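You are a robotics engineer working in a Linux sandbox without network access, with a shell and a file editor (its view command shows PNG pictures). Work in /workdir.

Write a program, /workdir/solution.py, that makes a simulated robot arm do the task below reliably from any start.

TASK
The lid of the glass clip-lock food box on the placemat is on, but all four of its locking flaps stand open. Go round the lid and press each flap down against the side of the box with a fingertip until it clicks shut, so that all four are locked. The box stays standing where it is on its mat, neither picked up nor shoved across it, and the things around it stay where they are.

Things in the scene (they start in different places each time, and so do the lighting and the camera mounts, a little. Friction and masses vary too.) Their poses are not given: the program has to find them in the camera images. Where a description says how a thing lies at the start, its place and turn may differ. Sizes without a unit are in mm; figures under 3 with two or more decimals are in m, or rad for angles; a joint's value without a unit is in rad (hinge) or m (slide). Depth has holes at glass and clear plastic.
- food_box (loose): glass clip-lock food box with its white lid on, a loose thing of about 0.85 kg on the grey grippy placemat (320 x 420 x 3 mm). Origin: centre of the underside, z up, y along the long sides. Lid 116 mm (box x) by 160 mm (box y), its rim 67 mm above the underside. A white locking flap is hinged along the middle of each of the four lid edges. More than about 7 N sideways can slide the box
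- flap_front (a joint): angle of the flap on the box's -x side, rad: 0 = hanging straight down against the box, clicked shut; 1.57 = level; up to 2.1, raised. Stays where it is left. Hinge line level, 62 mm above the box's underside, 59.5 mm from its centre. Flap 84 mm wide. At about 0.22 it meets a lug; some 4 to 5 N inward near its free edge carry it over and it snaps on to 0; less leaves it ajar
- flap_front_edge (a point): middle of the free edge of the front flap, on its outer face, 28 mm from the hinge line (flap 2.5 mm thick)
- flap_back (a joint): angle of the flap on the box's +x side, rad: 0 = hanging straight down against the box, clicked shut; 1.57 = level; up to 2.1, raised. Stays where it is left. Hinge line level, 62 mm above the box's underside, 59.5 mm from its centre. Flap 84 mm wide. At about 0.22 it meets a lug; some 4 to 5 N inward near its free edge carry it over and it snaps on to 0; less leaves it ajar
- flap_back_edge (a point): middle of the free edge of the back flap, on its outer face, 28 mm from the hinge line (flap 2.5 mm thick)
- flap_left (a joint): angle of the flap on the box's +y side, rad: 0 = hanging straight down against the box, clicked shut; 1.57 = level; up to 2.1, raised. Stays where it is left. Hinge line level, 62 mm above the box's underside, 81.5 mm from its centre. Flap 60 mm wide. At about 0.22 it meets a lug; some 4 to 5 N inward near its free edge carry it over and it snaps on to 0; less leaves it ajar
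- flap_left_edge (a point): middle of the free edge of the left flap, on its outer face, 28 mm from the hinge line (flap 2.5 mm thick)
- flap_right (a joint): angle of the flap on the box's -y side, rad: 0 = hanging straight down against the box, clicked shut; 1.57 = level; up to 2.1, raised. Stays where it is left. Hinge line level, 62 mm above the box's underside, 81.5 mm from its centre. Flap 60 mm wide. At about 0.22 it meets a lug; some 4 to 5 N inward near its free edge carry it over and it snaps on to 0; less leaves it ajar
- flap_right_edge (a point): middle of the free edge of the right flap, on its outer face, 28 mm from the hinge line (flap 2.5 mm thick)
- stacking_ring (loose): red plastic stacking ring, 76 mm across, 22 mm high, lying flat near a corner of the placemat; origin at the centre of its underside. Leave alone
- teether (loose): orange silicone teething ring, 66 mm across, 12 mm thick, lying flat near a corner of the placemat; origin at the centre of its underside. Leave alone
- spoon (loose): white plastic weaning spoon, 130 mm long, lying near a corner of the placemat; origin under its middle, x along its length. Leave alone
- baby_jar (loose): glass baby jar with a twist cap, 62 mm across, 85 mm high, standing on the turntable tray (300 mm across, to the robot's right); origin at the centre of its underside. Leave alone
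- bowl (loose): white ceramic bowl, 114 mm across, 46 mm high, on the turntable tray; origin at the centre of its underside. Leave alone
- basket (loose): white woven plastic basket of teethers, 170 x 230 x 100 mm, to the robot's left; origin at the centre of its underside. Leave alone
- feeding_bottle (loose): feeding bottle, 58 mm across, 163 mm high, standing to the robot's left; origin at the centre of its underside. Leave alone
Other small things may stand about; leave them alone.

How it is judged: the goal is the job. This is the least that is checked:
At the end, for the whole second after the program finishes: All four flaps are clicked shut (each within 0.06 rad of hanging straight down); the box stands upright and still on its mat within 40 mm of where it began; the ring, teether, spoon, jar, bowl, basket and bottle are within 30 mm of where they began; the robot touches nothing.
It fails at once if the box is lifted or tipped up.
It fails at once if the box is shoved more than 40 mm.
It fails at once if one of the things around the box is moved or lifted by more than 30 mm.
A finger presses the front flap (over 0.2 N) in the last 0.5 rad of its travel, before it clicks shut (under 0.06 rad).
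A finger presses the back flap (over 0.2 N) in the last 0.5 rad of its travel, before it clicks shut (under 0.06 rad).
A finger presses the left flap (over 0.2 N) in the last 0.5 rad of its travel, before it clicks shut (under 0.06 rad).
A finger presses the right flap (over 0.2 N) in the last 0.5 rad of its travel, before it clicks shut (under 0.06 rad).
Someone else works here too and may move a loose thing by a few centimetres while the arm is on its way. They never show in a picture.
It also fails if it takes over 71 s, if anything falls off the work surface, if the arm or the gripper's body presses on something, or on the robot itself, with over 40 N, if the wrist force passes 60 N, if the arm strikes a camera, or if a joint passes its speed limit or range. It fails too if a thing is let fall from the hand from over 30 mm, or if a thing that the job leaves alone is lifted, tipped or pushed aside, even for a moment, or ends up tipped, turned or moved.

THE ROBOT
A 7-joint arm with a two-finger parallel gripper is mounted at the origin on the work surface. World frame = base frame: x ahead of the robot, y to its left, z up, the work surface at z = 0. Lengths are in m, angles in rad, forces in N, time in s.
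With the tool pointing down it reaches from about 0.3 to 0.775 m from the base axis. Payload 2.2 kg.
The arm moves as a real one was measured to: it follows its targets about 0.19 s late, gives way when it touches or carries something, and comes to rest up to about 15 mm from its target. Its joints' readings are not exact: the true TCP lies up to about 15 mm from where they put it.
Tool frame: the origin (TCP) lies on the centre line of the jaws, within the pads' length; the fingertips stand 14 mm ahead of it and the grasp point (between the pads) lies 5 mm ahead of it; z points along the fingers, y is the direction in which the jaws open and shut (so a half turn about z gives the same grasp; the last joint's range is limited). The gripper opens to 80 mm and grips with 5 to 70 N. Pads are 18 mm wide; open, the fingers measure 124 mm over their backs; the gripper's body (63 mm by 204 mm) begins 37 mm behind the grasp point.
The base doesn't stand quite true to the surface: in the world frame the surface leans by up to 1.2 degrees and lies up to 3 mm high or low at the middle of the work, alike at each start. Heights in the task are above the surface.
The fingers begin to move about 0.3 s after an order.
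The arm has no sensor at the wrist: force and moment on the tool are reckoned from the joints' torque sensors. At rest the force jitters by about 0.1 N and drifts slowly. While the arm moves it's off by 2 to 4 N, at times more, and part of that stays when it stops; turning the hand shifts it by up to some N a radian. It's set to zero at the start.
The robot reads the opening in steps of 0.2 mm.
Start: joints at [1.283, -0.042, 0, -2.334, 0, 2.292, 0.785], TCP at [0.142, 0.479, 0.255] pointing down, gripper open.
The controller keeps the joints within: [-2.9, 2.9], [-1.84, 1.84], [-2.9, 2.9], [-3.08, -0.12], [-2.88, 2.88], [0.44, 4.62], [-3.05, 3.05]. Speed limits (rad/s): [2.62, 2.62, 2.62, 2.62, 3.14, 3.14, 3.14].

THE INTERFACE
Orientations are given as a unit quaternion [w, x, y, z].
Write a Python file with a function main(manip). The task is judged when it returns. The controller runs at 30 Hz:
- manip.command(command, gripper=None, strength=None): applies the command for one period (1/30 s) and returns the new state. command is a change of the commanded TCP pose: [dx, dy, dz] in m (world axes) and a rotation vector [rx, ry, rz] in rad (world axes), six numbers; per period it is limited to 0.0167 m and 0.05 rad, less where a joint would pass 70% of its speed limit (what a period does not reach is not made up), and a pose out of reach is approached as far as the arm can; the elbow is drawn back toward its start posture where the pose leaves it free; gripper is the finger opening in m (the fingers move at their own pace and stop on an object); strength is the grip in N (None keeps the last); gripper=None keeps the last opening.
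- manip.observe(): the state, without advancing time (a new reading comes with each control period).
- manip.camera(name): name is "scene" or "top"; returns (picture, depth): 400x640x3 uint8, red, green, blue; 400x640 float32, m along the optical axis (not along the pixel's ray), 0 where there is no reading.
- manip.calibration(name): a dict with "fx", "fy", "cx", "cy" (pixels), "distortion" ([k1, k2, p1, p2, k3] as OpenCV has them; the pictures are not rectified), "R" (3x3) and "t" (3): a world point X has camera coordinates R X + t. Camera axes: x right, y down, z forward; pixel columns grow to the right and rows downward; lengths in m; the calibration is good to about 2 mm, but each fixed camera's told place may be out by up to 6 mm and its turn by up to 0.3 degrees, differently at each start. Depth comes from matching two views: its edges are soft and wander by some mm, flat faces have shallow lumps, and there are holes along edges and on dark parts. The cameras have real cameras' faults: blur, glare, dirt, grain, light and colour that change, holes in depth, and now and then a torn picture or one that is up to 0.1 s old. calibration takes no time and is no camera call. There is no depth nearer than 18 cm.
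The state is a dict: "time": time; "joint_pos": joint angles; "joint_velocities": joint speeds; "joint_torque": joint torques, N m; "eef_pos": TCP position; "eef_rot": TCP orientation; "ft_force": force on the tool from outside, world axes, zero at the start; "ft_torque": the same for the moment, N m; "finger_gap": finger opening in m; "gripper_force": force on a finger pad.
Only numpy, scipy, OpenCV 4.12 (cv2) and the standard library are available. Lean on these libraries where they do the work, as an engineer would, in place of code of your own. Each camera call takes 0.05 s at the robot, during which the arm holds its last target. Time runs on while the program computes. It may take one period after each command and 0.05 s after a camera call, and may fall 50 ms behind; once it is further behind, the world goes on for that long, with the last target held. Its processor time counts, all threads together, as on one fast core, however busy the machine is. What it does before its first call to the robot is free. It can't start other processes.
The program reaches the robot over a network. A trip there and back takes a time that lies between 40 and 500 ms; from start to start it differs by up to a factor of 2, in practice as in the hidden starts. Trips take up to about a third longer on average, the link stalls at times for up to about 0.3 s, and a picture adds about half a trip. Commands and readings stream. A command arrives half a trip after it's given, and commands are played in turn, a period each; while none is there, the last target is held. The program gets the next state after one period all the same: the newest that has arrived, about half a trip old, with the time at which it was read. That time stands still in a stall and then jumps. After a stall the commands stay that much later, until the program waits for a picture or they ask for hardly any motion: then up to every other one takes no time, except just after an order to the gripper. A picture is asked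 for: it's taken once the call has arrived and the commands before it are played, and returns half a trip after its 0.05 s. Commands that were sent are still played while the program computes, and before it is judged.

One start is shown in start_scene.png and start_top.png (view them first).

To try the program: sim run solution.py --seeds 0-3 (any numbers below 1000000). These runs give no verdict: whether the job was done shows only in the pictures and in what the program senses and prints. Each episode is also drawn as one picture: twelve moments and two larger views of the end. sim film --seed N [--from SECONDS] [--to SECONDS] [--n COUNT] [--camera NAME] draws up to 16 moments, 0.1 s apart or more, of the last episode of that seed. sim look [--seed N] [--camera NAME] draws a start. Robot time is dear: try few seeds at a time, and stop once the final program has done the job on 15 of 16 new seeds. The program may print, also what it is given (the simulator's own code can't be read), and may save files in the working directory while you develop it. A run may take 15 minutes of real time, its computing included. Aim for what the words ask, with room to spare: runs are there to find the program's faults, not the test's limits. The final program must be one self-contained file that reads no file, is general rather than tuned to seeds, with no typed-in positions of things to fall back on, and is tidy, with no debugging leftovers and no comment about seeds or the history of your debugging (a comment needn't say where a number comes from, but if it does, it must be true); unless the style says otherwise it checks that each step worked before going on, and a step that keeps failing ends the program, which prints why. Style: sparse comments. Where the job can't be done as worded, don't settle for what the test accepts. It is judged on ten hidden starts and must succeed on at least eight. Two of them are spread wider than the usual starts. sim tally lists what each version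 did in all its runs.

View /workdir/start_scene.png

View /workdir/start_top.png

```bash
cd /workdir; ls -la; sim --help; sim run --help; sim look --help; sim film --help; nproc; python3 -c "import matplotlib; print(matplotlib.__version__)"
```

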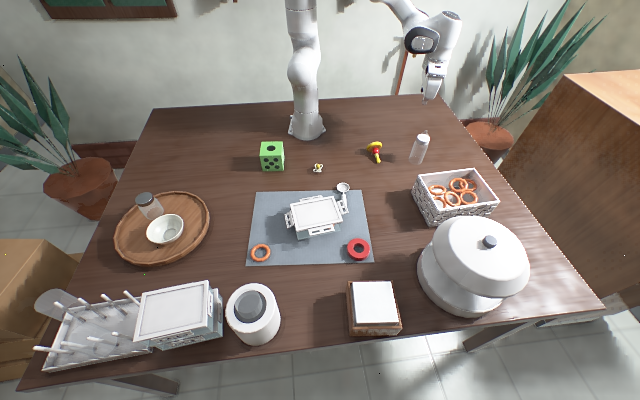

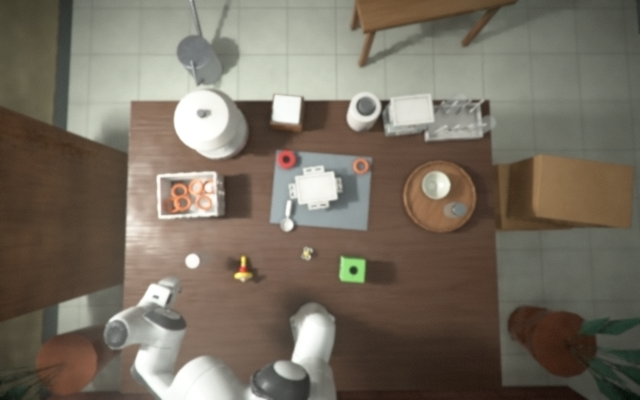

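```text
total 616
drwxr-xr-x  3 agent agent   4096 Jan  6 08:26 .
drwxr-xr-x 23 root  root    4096 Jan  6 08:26 ..
drwxr-xr-x  2 agent agent   4096 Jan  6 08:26 pics
-rw-r--r--  1 agent agent 306271 Jan  1  1970 start_scene.png
-rw-r--r--  1 agent agent 308726 Jan  1  1970 start_top.png
usage: sim [-h] {run,look,film,tally} ...

positional arguments:
  {run,look,film,tally}

options:
  -h, --help            show this help message and exit
usage: sim run [-h] [--seeds SEEDS] [--film] program

positional arguments:
  program

options:
  -h, --help     show this help message and exit
  --seeds SEEDS
  --film
usage: sim look [-h] [--seed SEED] [--camera CAMERA]

options:
  -h, --help       show this help message and exit
  --seed SEED
  --camera CAMERA
usage: sim film [-h] [--seed SEED] [--from START] [--to STOP] [--n N]
                [--camera CAMERA]

options:
  -h, --help       show this help message and exit
  --seed SEED
  --from START
  --to STOP
  --n N
  --camera CAMERA
4
Traceback (most recent call last):
  File "<string>", line 1, in <module>
    import matplotlib; print(matplotlib.__version__)
    ^^^^^^^^^^^^^^^^^
ModuleNotFoundError: No module named 'matplotlib'
```

```bash
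cd /workdir; mkdir -p data; cat > cap.py <<'E'
import numpy as np, pickle, time
def main(m):
    d={}
    s=m.observe(); print(s)
    for n in ("scene","top"):
        d[n+"_cal"]=m.calibration(n); print(d[n+"_cal"])
        d[n]=[]
        for i in range(3):
            d[n].append(m.camera(n)); print(m.observe()["time"])
    pickle.dump(d,open("/workdir/data/cap_%d.pkl"%(time.time_ns()//1000000),"wb"))
E
sim run cap.py --seeds 0-3; ls data pics
```

```text
seed 0: ran (2.5 s)
  peaks (forces smoothed over 0.04 s; joint_speed as a share of its limit): {'wrist_N': 0.02, 'joint_speed': 0.0}
  printed:
    {'time': 0.0, 'joint_pos': array([ 1.28289605e+00, -4.02318521e-02,  1.07185174e-04, -2.33556644e+00,
           -2.93576707e-07,  2.29230424e+00,  7.85406902e-01]), 'joint_velocities': array([-7.66257778e-04, -2.38265591e-04, -5.83841157e-04, -5.34982406e-05,
            4.91375004e-04,  1.57664039e-03,  1.40498881e-04]), 'joint_torque': array([ -0.39181015, -26.98712619,  -0.34239182,  21.03609521,
             0.46423067,   2.35381143,   0.10357598]), 'eef_pos': array([0.14172618, 0.47878554, 0.25346199]), 'eef_rot': array([ 0.0009085 ,  0.8012001 ,  0.5983946 , -0.00121259]), 'ft_force': array([0., 0., 0.]), 'ft_torque': array([-0.00371175, -0.0024009 , -0.00558307]), 'gripper_force': 0.0, 'finger_gap': 0.080503}
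    {'fx': 274.59259259259255, 'fy': 274.59259259259255, 'cx': 319.5, 'cy': 199.5, 'distortion': array([-0.0091,  0.0116,  0.    ,  0.    ,  0.    ]), 'R': array([[ 0.0915912 ,  0.99579463,  0.00202685],
           [ 0.76142857, -0.06872266, -0.64459578],
           [-0.64174573,  0.0605826 , -0.76452087]]), 't': array([-0.0363603 , -0.33414124,  1.35490833])}
    0.1583
    0.375
    0.5667
    {'fx': 291.02222222222224, 'fy': 291.02222222222224, 'cx': 317.7222222222222, 'cy': 204.23333333333332, 'distortion': array([0., 0., 0., 0., 0.]), 'R': array([[-0.00730916, -0.99996371,  0.00437642],
           [-0.99780776,  0.00700539, -0.06580727],
           [ 0.06577423, -0.00484783, -0.99782275]]), 't': array([-0.02089125,  0.51297011,  1.19926429])}
    0.7583
    0.9583
    1.1583
seed 1: ran (2.42 s)
  peaks (forces smoothed over 0.04 s; joint_speed as a share of its limit): {'wrist_N': 0.02, 'joint_speed': 0.0}
  printed:
    {'time': 0.0, 'joint_pos': array([ 1.28290057e+00, -4.02277166e-02,  1.00892146e-04, -2.33557093e+00,
            9.81138088e-07,  2.29231618e+00,  7.85397983e-01]), 'joint_velocities': array([-6.54474240e-04,  4.56245724e-05,  8.74592205e-04,  6.07807689e-04,
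            5.87330746e-04,  9.96396554e-04,  3.59503207e-04]), 'joint_torque': array([ -0.38296934, -26.9213422 ,  -0.31076705,  21.1144037 ,
             0.52283023,   2.3790771 ,   0.10254598]), 'eef_pos': array([0.14172699, 0.47878566, 0.25345904]), 'eef_rot': array([ 0.00090702,  0.80119822,  0.59839712, -0.00121163]), 'ft_force': array([0., 0., 0.]), 'ft_torque': array([ 0.00550943, -0.01260531,  0.00372941]), 'gripper_force': 0.0, 'finger_gap': 0.080503}
    {'fx': 274.59259259259255, 'fy': 274.59259259259255, 'cx': 319.5, 'cy': 199.5, 'distortion': array([-0.0091,  0.0116,  0.    ,  0.    ,  0.    ]), 'R': array([[ 0.1377762 ,  0.99045794,  0.00328562],
           [ 0.74138243, -0.10092807, -0.66344978],
           [-0.65678749,  0.09384349, -0.7482136 ]]), 't': array([-0.06871747, -0.32760671,  1.33559243])}
    0.1417
    0.325
    0.5167
    {'fx': 291.02222222222224, 'fy': 291.02222222222224, 'cx': 317.7222222222222, 'cy': 204.23333333333332, 'distortion': array([0., 0., 0., 0., 0.]), 'R': array([[-2.01431735e-02, -9.99797103e-01, -7.46749841e-05],
           [-9.96952600e-01,  2.00914945e-02, -7.53780127e-02],
           [ 7.53642190e-02, -1.44390496e-03, -9.97155028e-01]]), 't': array([4.16218852e-04, 5.08835688e-01, 1.21687293e+00])}
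    0.7083
    0.8917
    1.075
seed 2: ran (2.71 s)
  peaks (forces smoothed over 0.04 s; joint_speed as a share of its limit): {'wrist_N': 0.02, 'joint_speed': 0.0}
  printed:
    {'time': 0.0, 'joint_pos': array([ 1.28290664e+00, -4.02275622e-02,  1.03794379e-04, -2.33556686e+00,
           -3.92831127e-06,  2.29231980e+00,  7.85400991e-01]), 'joint_velocities': array([ 0.00047469,  0.00035062,  0.00050735, -0.00061079,  0.00049296,
            0.00060635,  0.00012321]), 'joint_torque': array([ -0.39299691, -26.98172444,  -0.40908645,  21.03537766,
             0.4822529 ,   2.3582761 ,   0.03242018]), 'eef_pos': array([0.14172383, 0.47878905, 0.25346103]), 'eef_rot': array([ 0.00090629,  0.80119547,  0.59840082, -0.00120747]), 'ft_force': array([0., 0., 0.]), 'ft_torque': array([ 0.00138753,  0.00723884, -0.00394254]), 'gripper_force': 0.0, 'finger_gap': 0.080503}
    {'fx': 274.59259259259255, 'fy': 274.59259259259255, 'cx': 319.5, 'cy': 199.5, 'distortion': array([-0.0091,  0.0116,  0.    ,  0.    ,  0.    ]), 'R': array([[ 0.08193062,  0.99649651, -0.01679493],
           [ 0.75633998, -0.07314165, -0.65007702],
           [-0.64902789,  0.04055853, -0.7596827 ]]), 't': array([-0.01789099, -0.34764884,  1.35891583])}
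    0.175
    0.4
    0.6333
    {'fx': 291.02222222222224, 'fy': 291.02222222222224, 'cx': 317.7222222222222, 'cy': 204.23333333333332, 'distortion': array([0., 0., 0., 0., 0.]), 'R': array([[ 0.01493304, -0.99950878,  0.02755382],
           [-0.9973634 , -0.01684687, -0.07058632],
           [ 0.07101584, -0.0264271 , -0.99712505]]), 't': array([-0.0320971 ,  0.51482598,  1.22317885])}
    0.875
    1.1167
    1.35
seed 3: ran (2.4 s)
  peaks (forces smoothed over 0.04 s; joint_speed as a share of its limit): {'wrist_N': 0.02, 'joint_speed': 0.0}
  printed:
    {'time': 0.0, 'joint_pos': array([ 1.28290226e+00, -4.02283741e-02,  9.92873595e-05, -2.33556737e+00,
            7.05443191e-06,  2.29231380e+00,  7.85402413e-01]), 'joint_velocities': array([ 7.56717066e-05,  5.01490886e-04, -1.01610338e-04, -4.32807226e-04,
            1.22614493e-04, -4.89663887e-05,  2.35192851e-05]), 'joint_torque': array([ -0.32620901, -26.95363241,  -0.37474134,  20.97530024,
             0.48054264,   2.39645879,   0.11627538]), 'eef_pos': array([0.14172666, 0.47878678, 0.25346069]), 'eef_rot': array([ 0.00090462,  0.80120072,  0.59839378, -0.00121228]), 'ft_force': array([0., 0., 0.]), 'ft_torque': array([-0.00366676, -0.00509746, -0.00779491]), 'gripper_force': 0.0, 'finger_gap': 0.080503}
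    {'fx': 274.59259259259255, 'fy': 274.59259259259255, 'cx': 319.5, 'cy': 199.5, 'distortion': array([-0.0091,  0.0116,  0.    ,  0.    ,  0.    ]), 'R': array([[ 0.09683696,  0.99526106, -0.00883333],
           [ 0.75626264, -0.0793469 , -0.64943891],
           [-0.64706215,  0.05620937, -0.76036246]]), 't': array([-0.02602441, -0.34825747,  1.35957184])}
    0.1333
    0.325
    0.5083
    {'fx': 291.02222222222224, 'fy': 291.02222222222224, 'cx': 317.7222222222222, 'cy': 204.23333333333332, 'distortion': array([0., 0., 0., 0., 0.]), 'R': array([[ 0.02330314, -0.99970605, -0.00669196],
           [-0.99888218, -0.02300752, -0.04129214],
           [ 0.04112604,  0.00764672, -0.99912471]]), 't': array([-0.00971712,  0.49138197,  1.23852171])}
    0.6917
    0.875
    1.05
4 run
data:
cap_1799224017068.pkl
cap_1799224017454.pkl
cap_1799224018603.pkl
cap_1799224018745.pkl

pics:
```

```bash
cd /workdir; cat > viz.py <<'E'
import numpy as np, cv2, pickle, glob
def proj(c,X):
    p,_=cv2.projectPoints(np.asarray(X,float).reshape(-1,3),cv2.Rodrigues(c['R'])[0],c['t'],np.array([[c['fx'],0,c['cx']],[0,c['fy'],c['cy']],[0,0,1]]),c['distortion']); return p.reshape(-1,2)
def cloud(c,d):
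    v,u=np.mgrid[:400,:640]
    K=np.array([[c['fx'],0,c['cx']],[0,c['fy'],c['cy']],[0,0,1]])
    n=cv2.undistortPoints(np.stack([u,v],-1).reshape(-1,1,2).astype(float),K,c['distortion']).reshape(400,640,2)
    P=np.dstack([n*d[...,None],d]); return (P-c['t'])@c['R']
if __name__=="__main__":
  rows=[]
  for f in sorted(glob.glob('data/cap*'))[:4]:
    d=pickle.load(open(f,'rb')); row=[]
    for n in ('scene','top'):
        c=d[n+'_cal']; im,dp=d[n][0]; u,v=proj(c,[.55,0,.05])[0].astype(int)
        print(n,-c['R'].T@c['t'])
        z=cloud(c,dp)[...,2]
        zc=cv2.applyColorMap(np.clip((z+.01)/.1*255,0,255).astype(np.uint8),cv2.COLORMAP_JET); zc[dp==0]=0
        for a in (im[...,::-1],zc):
            row.append(cv2.resize(a[v-45:v+45,u-55:u+55],None,fx=4,fy=4,interpolation=cv2.INTER_NEAREST))
    rows.append(np.hstack(row))
  cv2.imwrite('v.png',np.vstack(rows))
E
python3 viz.py
```

View /workdir/v.png

```text
scene [ 1.14638081 -0.06271494  0.80604585]
top [0.42708282 0.00891695 1.25688634]
scene [ 1.14562172 -0.07815275  0.80736556]
top [ 0.44012364 -0.00787941  1.25766283]
scene [ 1.12726161 -0.06883956  0.82054337]
top [ 0.43281218 -0.01867022  1.23050179]
scene [ 1.12954989 -0.0903396   0.7821836 ]
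top [ 0.41558477 -0.00805009  1.25176601]
```

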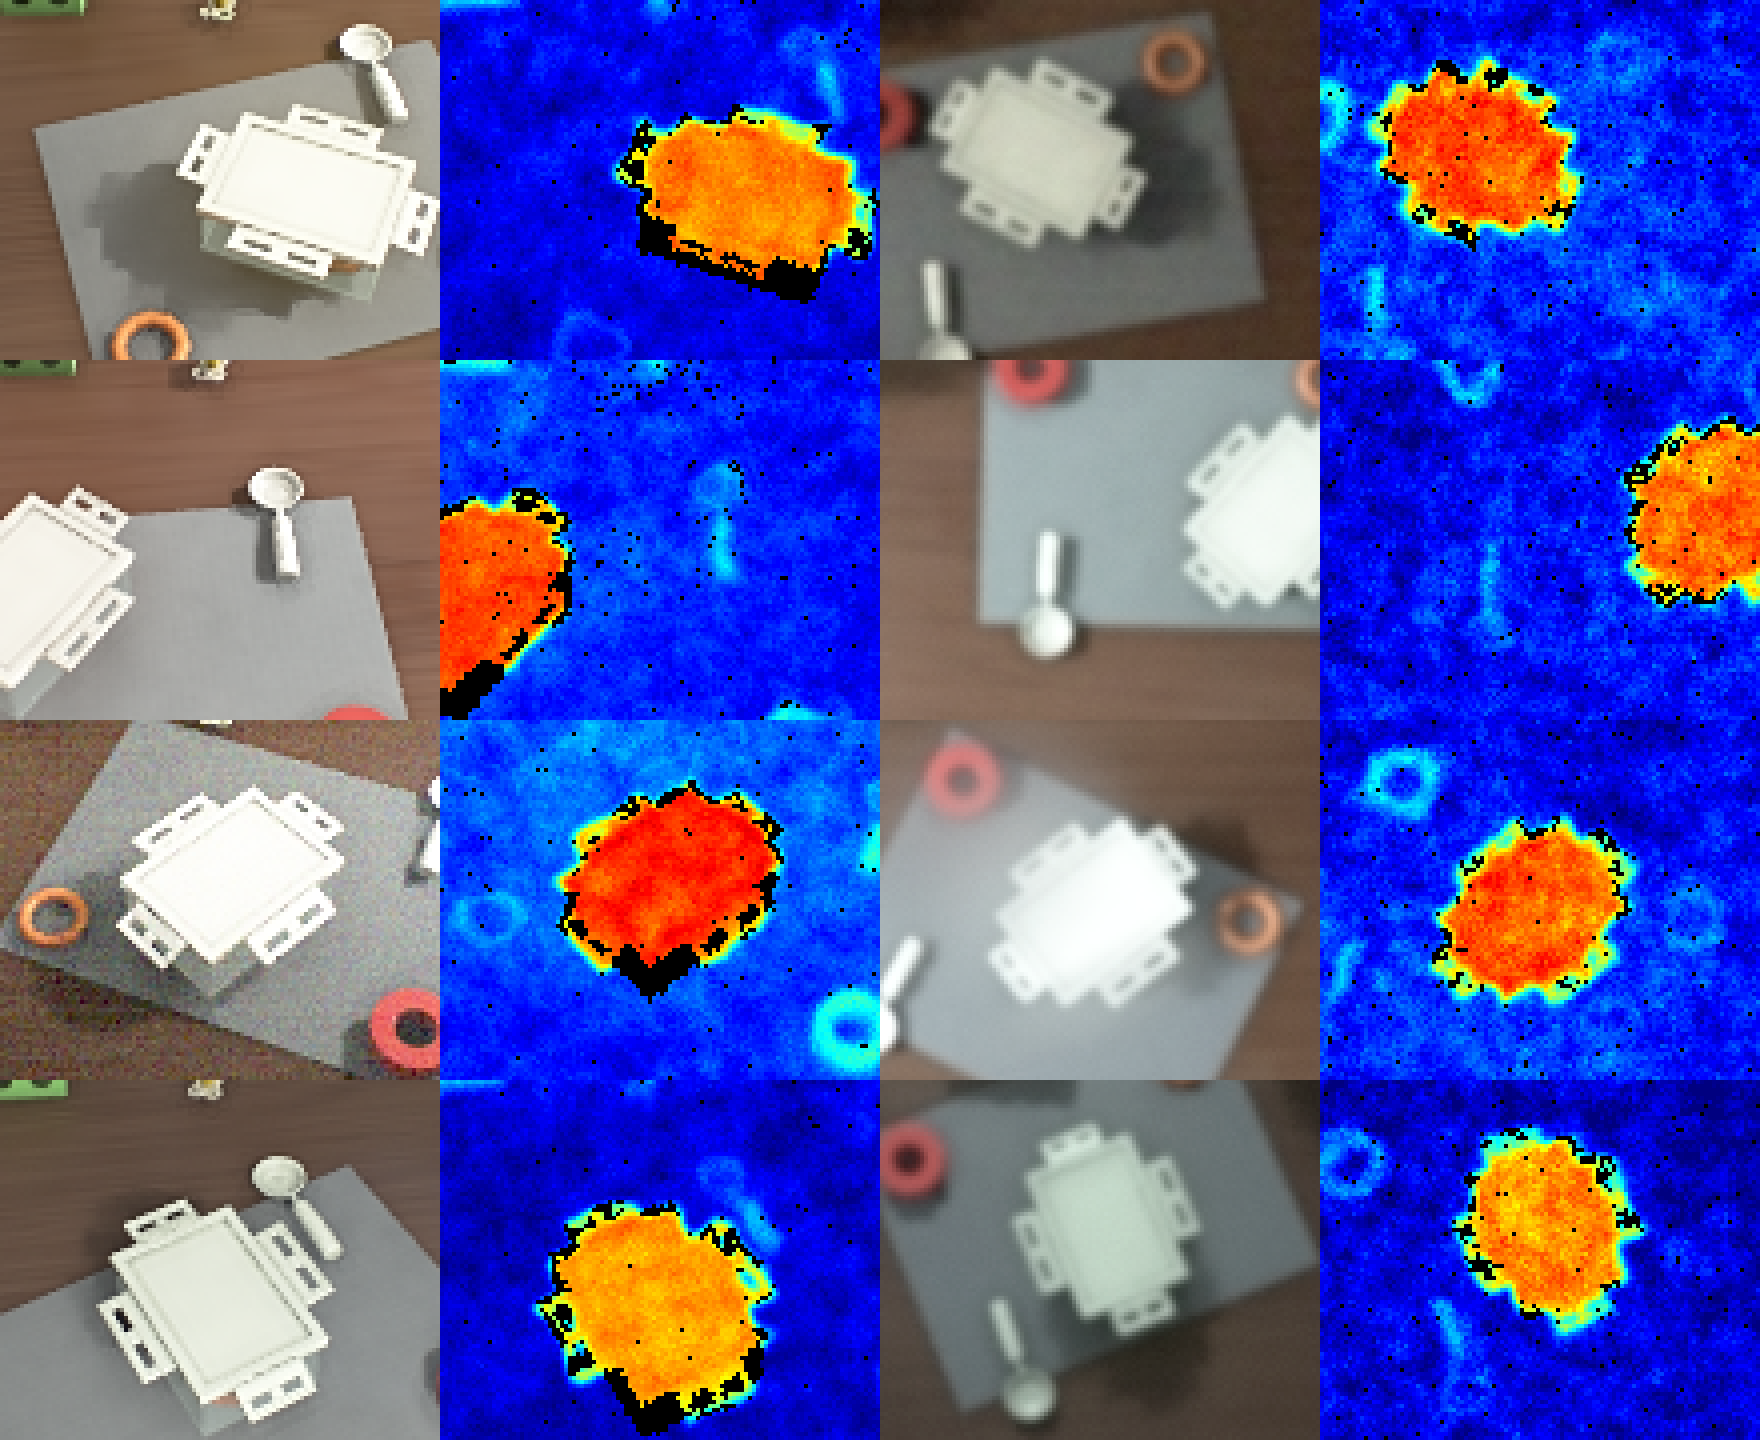

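```bash
cd /workdir; cat > v2.py <<'E'
from viz import *
rows=[]
for f in sorted(glob.glob('data/cap*'))[:4]:
    d=pickle.load(open(f,'rb')); row=[]
    for n in ('scene','top'):
        c=d[n+'_cal']; im,dp=d[n][0]
        for k in range(3):
            P=cloud(c,d[n][k][1]); m=(d[n][k][1]>0)&(abs(P[...,0]-.5)<.25)&(abs(P[...,1])<.35)
            Q=P[m&(abs(P[...,2])<.025)]
            for i in range(3):
                A=np.c_[Q[:,0]-.55,Q[:,1],np.ones(len(Q))]; w=np.linalg.lstsq(A,Q[:,2],rcond=None)[0]; r=Q[:,2]-A@w; Q=Q[abs(r)<2.5*r.std()]
            h=P[...,2]-(w[0]*(P[...,0]-.55)+w[1]*P[...,1]+w[2])
            l=m&(h>.055)&(h<.09)&(P[...,0]>.42)
            print(n,np.round(w,4),round(r.std(),4),np.round(np.median(h[l]),4),np.round(np.median(P[l],0),4))
        row.append(im[...,::-1])
    rows.append(np.hstack(row))
cv2.imwrite('v.png',np.vstack(rows))
d=pickle.load(open(sorted(glob.glob('data/cap*'))[0],'rb'))
im=np.mean([a for a,b in d['scene']],0).astype(np.uint8)
u,v=proj(d['scene_cal'],[.56,.09,.05])[0].astype(int)
cv2.imwrite('w.png',cv2.resize(im[v-35:v+35,u-45:u+45,::-1],None,fx=12,fy=12,interpolation=cv2.INTER_CUBIC))
E
python3 v2.py
```

View /workdir/v.png

View /workdir/w.png

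```text
scene [-0.0105  0.005  -0.0011] 0.003 0.0658 [0.58   0.0714 0.0648]
scene [-0.0123  0.0059 -0.0012] 0.003 0.0652 [0.5781 0.071  0.064 ]
scene [-0.0133  0.0059 -0.001 ] 0.003 0.0658 [0.5798 0.0702 0.0646]
top [-0.0073 -0.0001  0.0045] 0.0043 0.0653 [0.5777 0.0684 0.0695]
top [-0.0072 -0.0013  0.0043] 0.004 0.0644 [0.5778 0.0675 0.0684]
top [-0.0066 -0.0016  0.0047] 0.0041 0.0641 [0.5797 0.0686 0.0684]
scene [-0.0061 -0.0068  0.005 ] 0.003 0.0646 [ 0.6033 -0.1757  0.0706]
scene [-0.007  -0.0062  0.0052] 0.0029 0.0648 [ 0.604  -0.1761  0.0707]
scene [-0.0066 -0.0067  0.005 ] 0.0029 0.0649 [ 0.602  -0.1757  0.0708]
top [-0.0092 -0.0068  0.0019] 0.0041 0.0639 [ 0.5881 -0.1774  0.0667]
top [-0.0105 -0.0071  0.002 ] 0.0041 0.0638 [ 0.5877 -0.1783  0.0666]
top [-0.0095 -0.0055  0.002 ] 0.004 0.0645 [ 0.5882 -0.1778  0.0673]
scene [-0.0204  0.0032  0.0076] 0.003 0.0658 [0.5397 0.0062 0.0737]
scene [-0.0197  0.0039  0.0075] 0.0029 0.0653 [0.5403 0.0058 0.0732]
scene [-0.0189  0.004   0.0076] 0.003 0.0652 [0.5389 0.0064 0.073 ]
top [-0.0124  0.0002  0.0032] 0.0042 0.0652 [0.5393 0.0106 0.0686]
top [-0.0138  0.0011  0.0032] 0.0042 0.0646 [0.5402 0.0106 0.0679]
top [-0.013   0.0005  0.0033] 0.0042 0.0647 [0.5392 0.0104 0.0682]
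scene [-0.0081  0.0024 -0.0038] 0.0029 0.0657 [ 0.6018 -0.0121  0.0615]
scene [-0.0081  0.0022 -0.0039] 0.0029 0.0657 [ 0.6024 -0.0123  0.0613]
scene [-0.0085  0.0019 -0.0037] 0.0029 0.0658 [ 0.6031 -0.0132  0.0615]
top [-0.0101  0.0036 -0.0027] 0.0041 0.0662 [ 0.5884 -0.0059  0.0631]
top [-0.0095  0.0038 -0.0031] 0.004 0.0664 [ 0.5907 -0.0057  0.063 ]
top [-0.0105  0.0025 -0.0028] 0.0042 0.0661 [ 0.594  -0.0032  0.0629]
```

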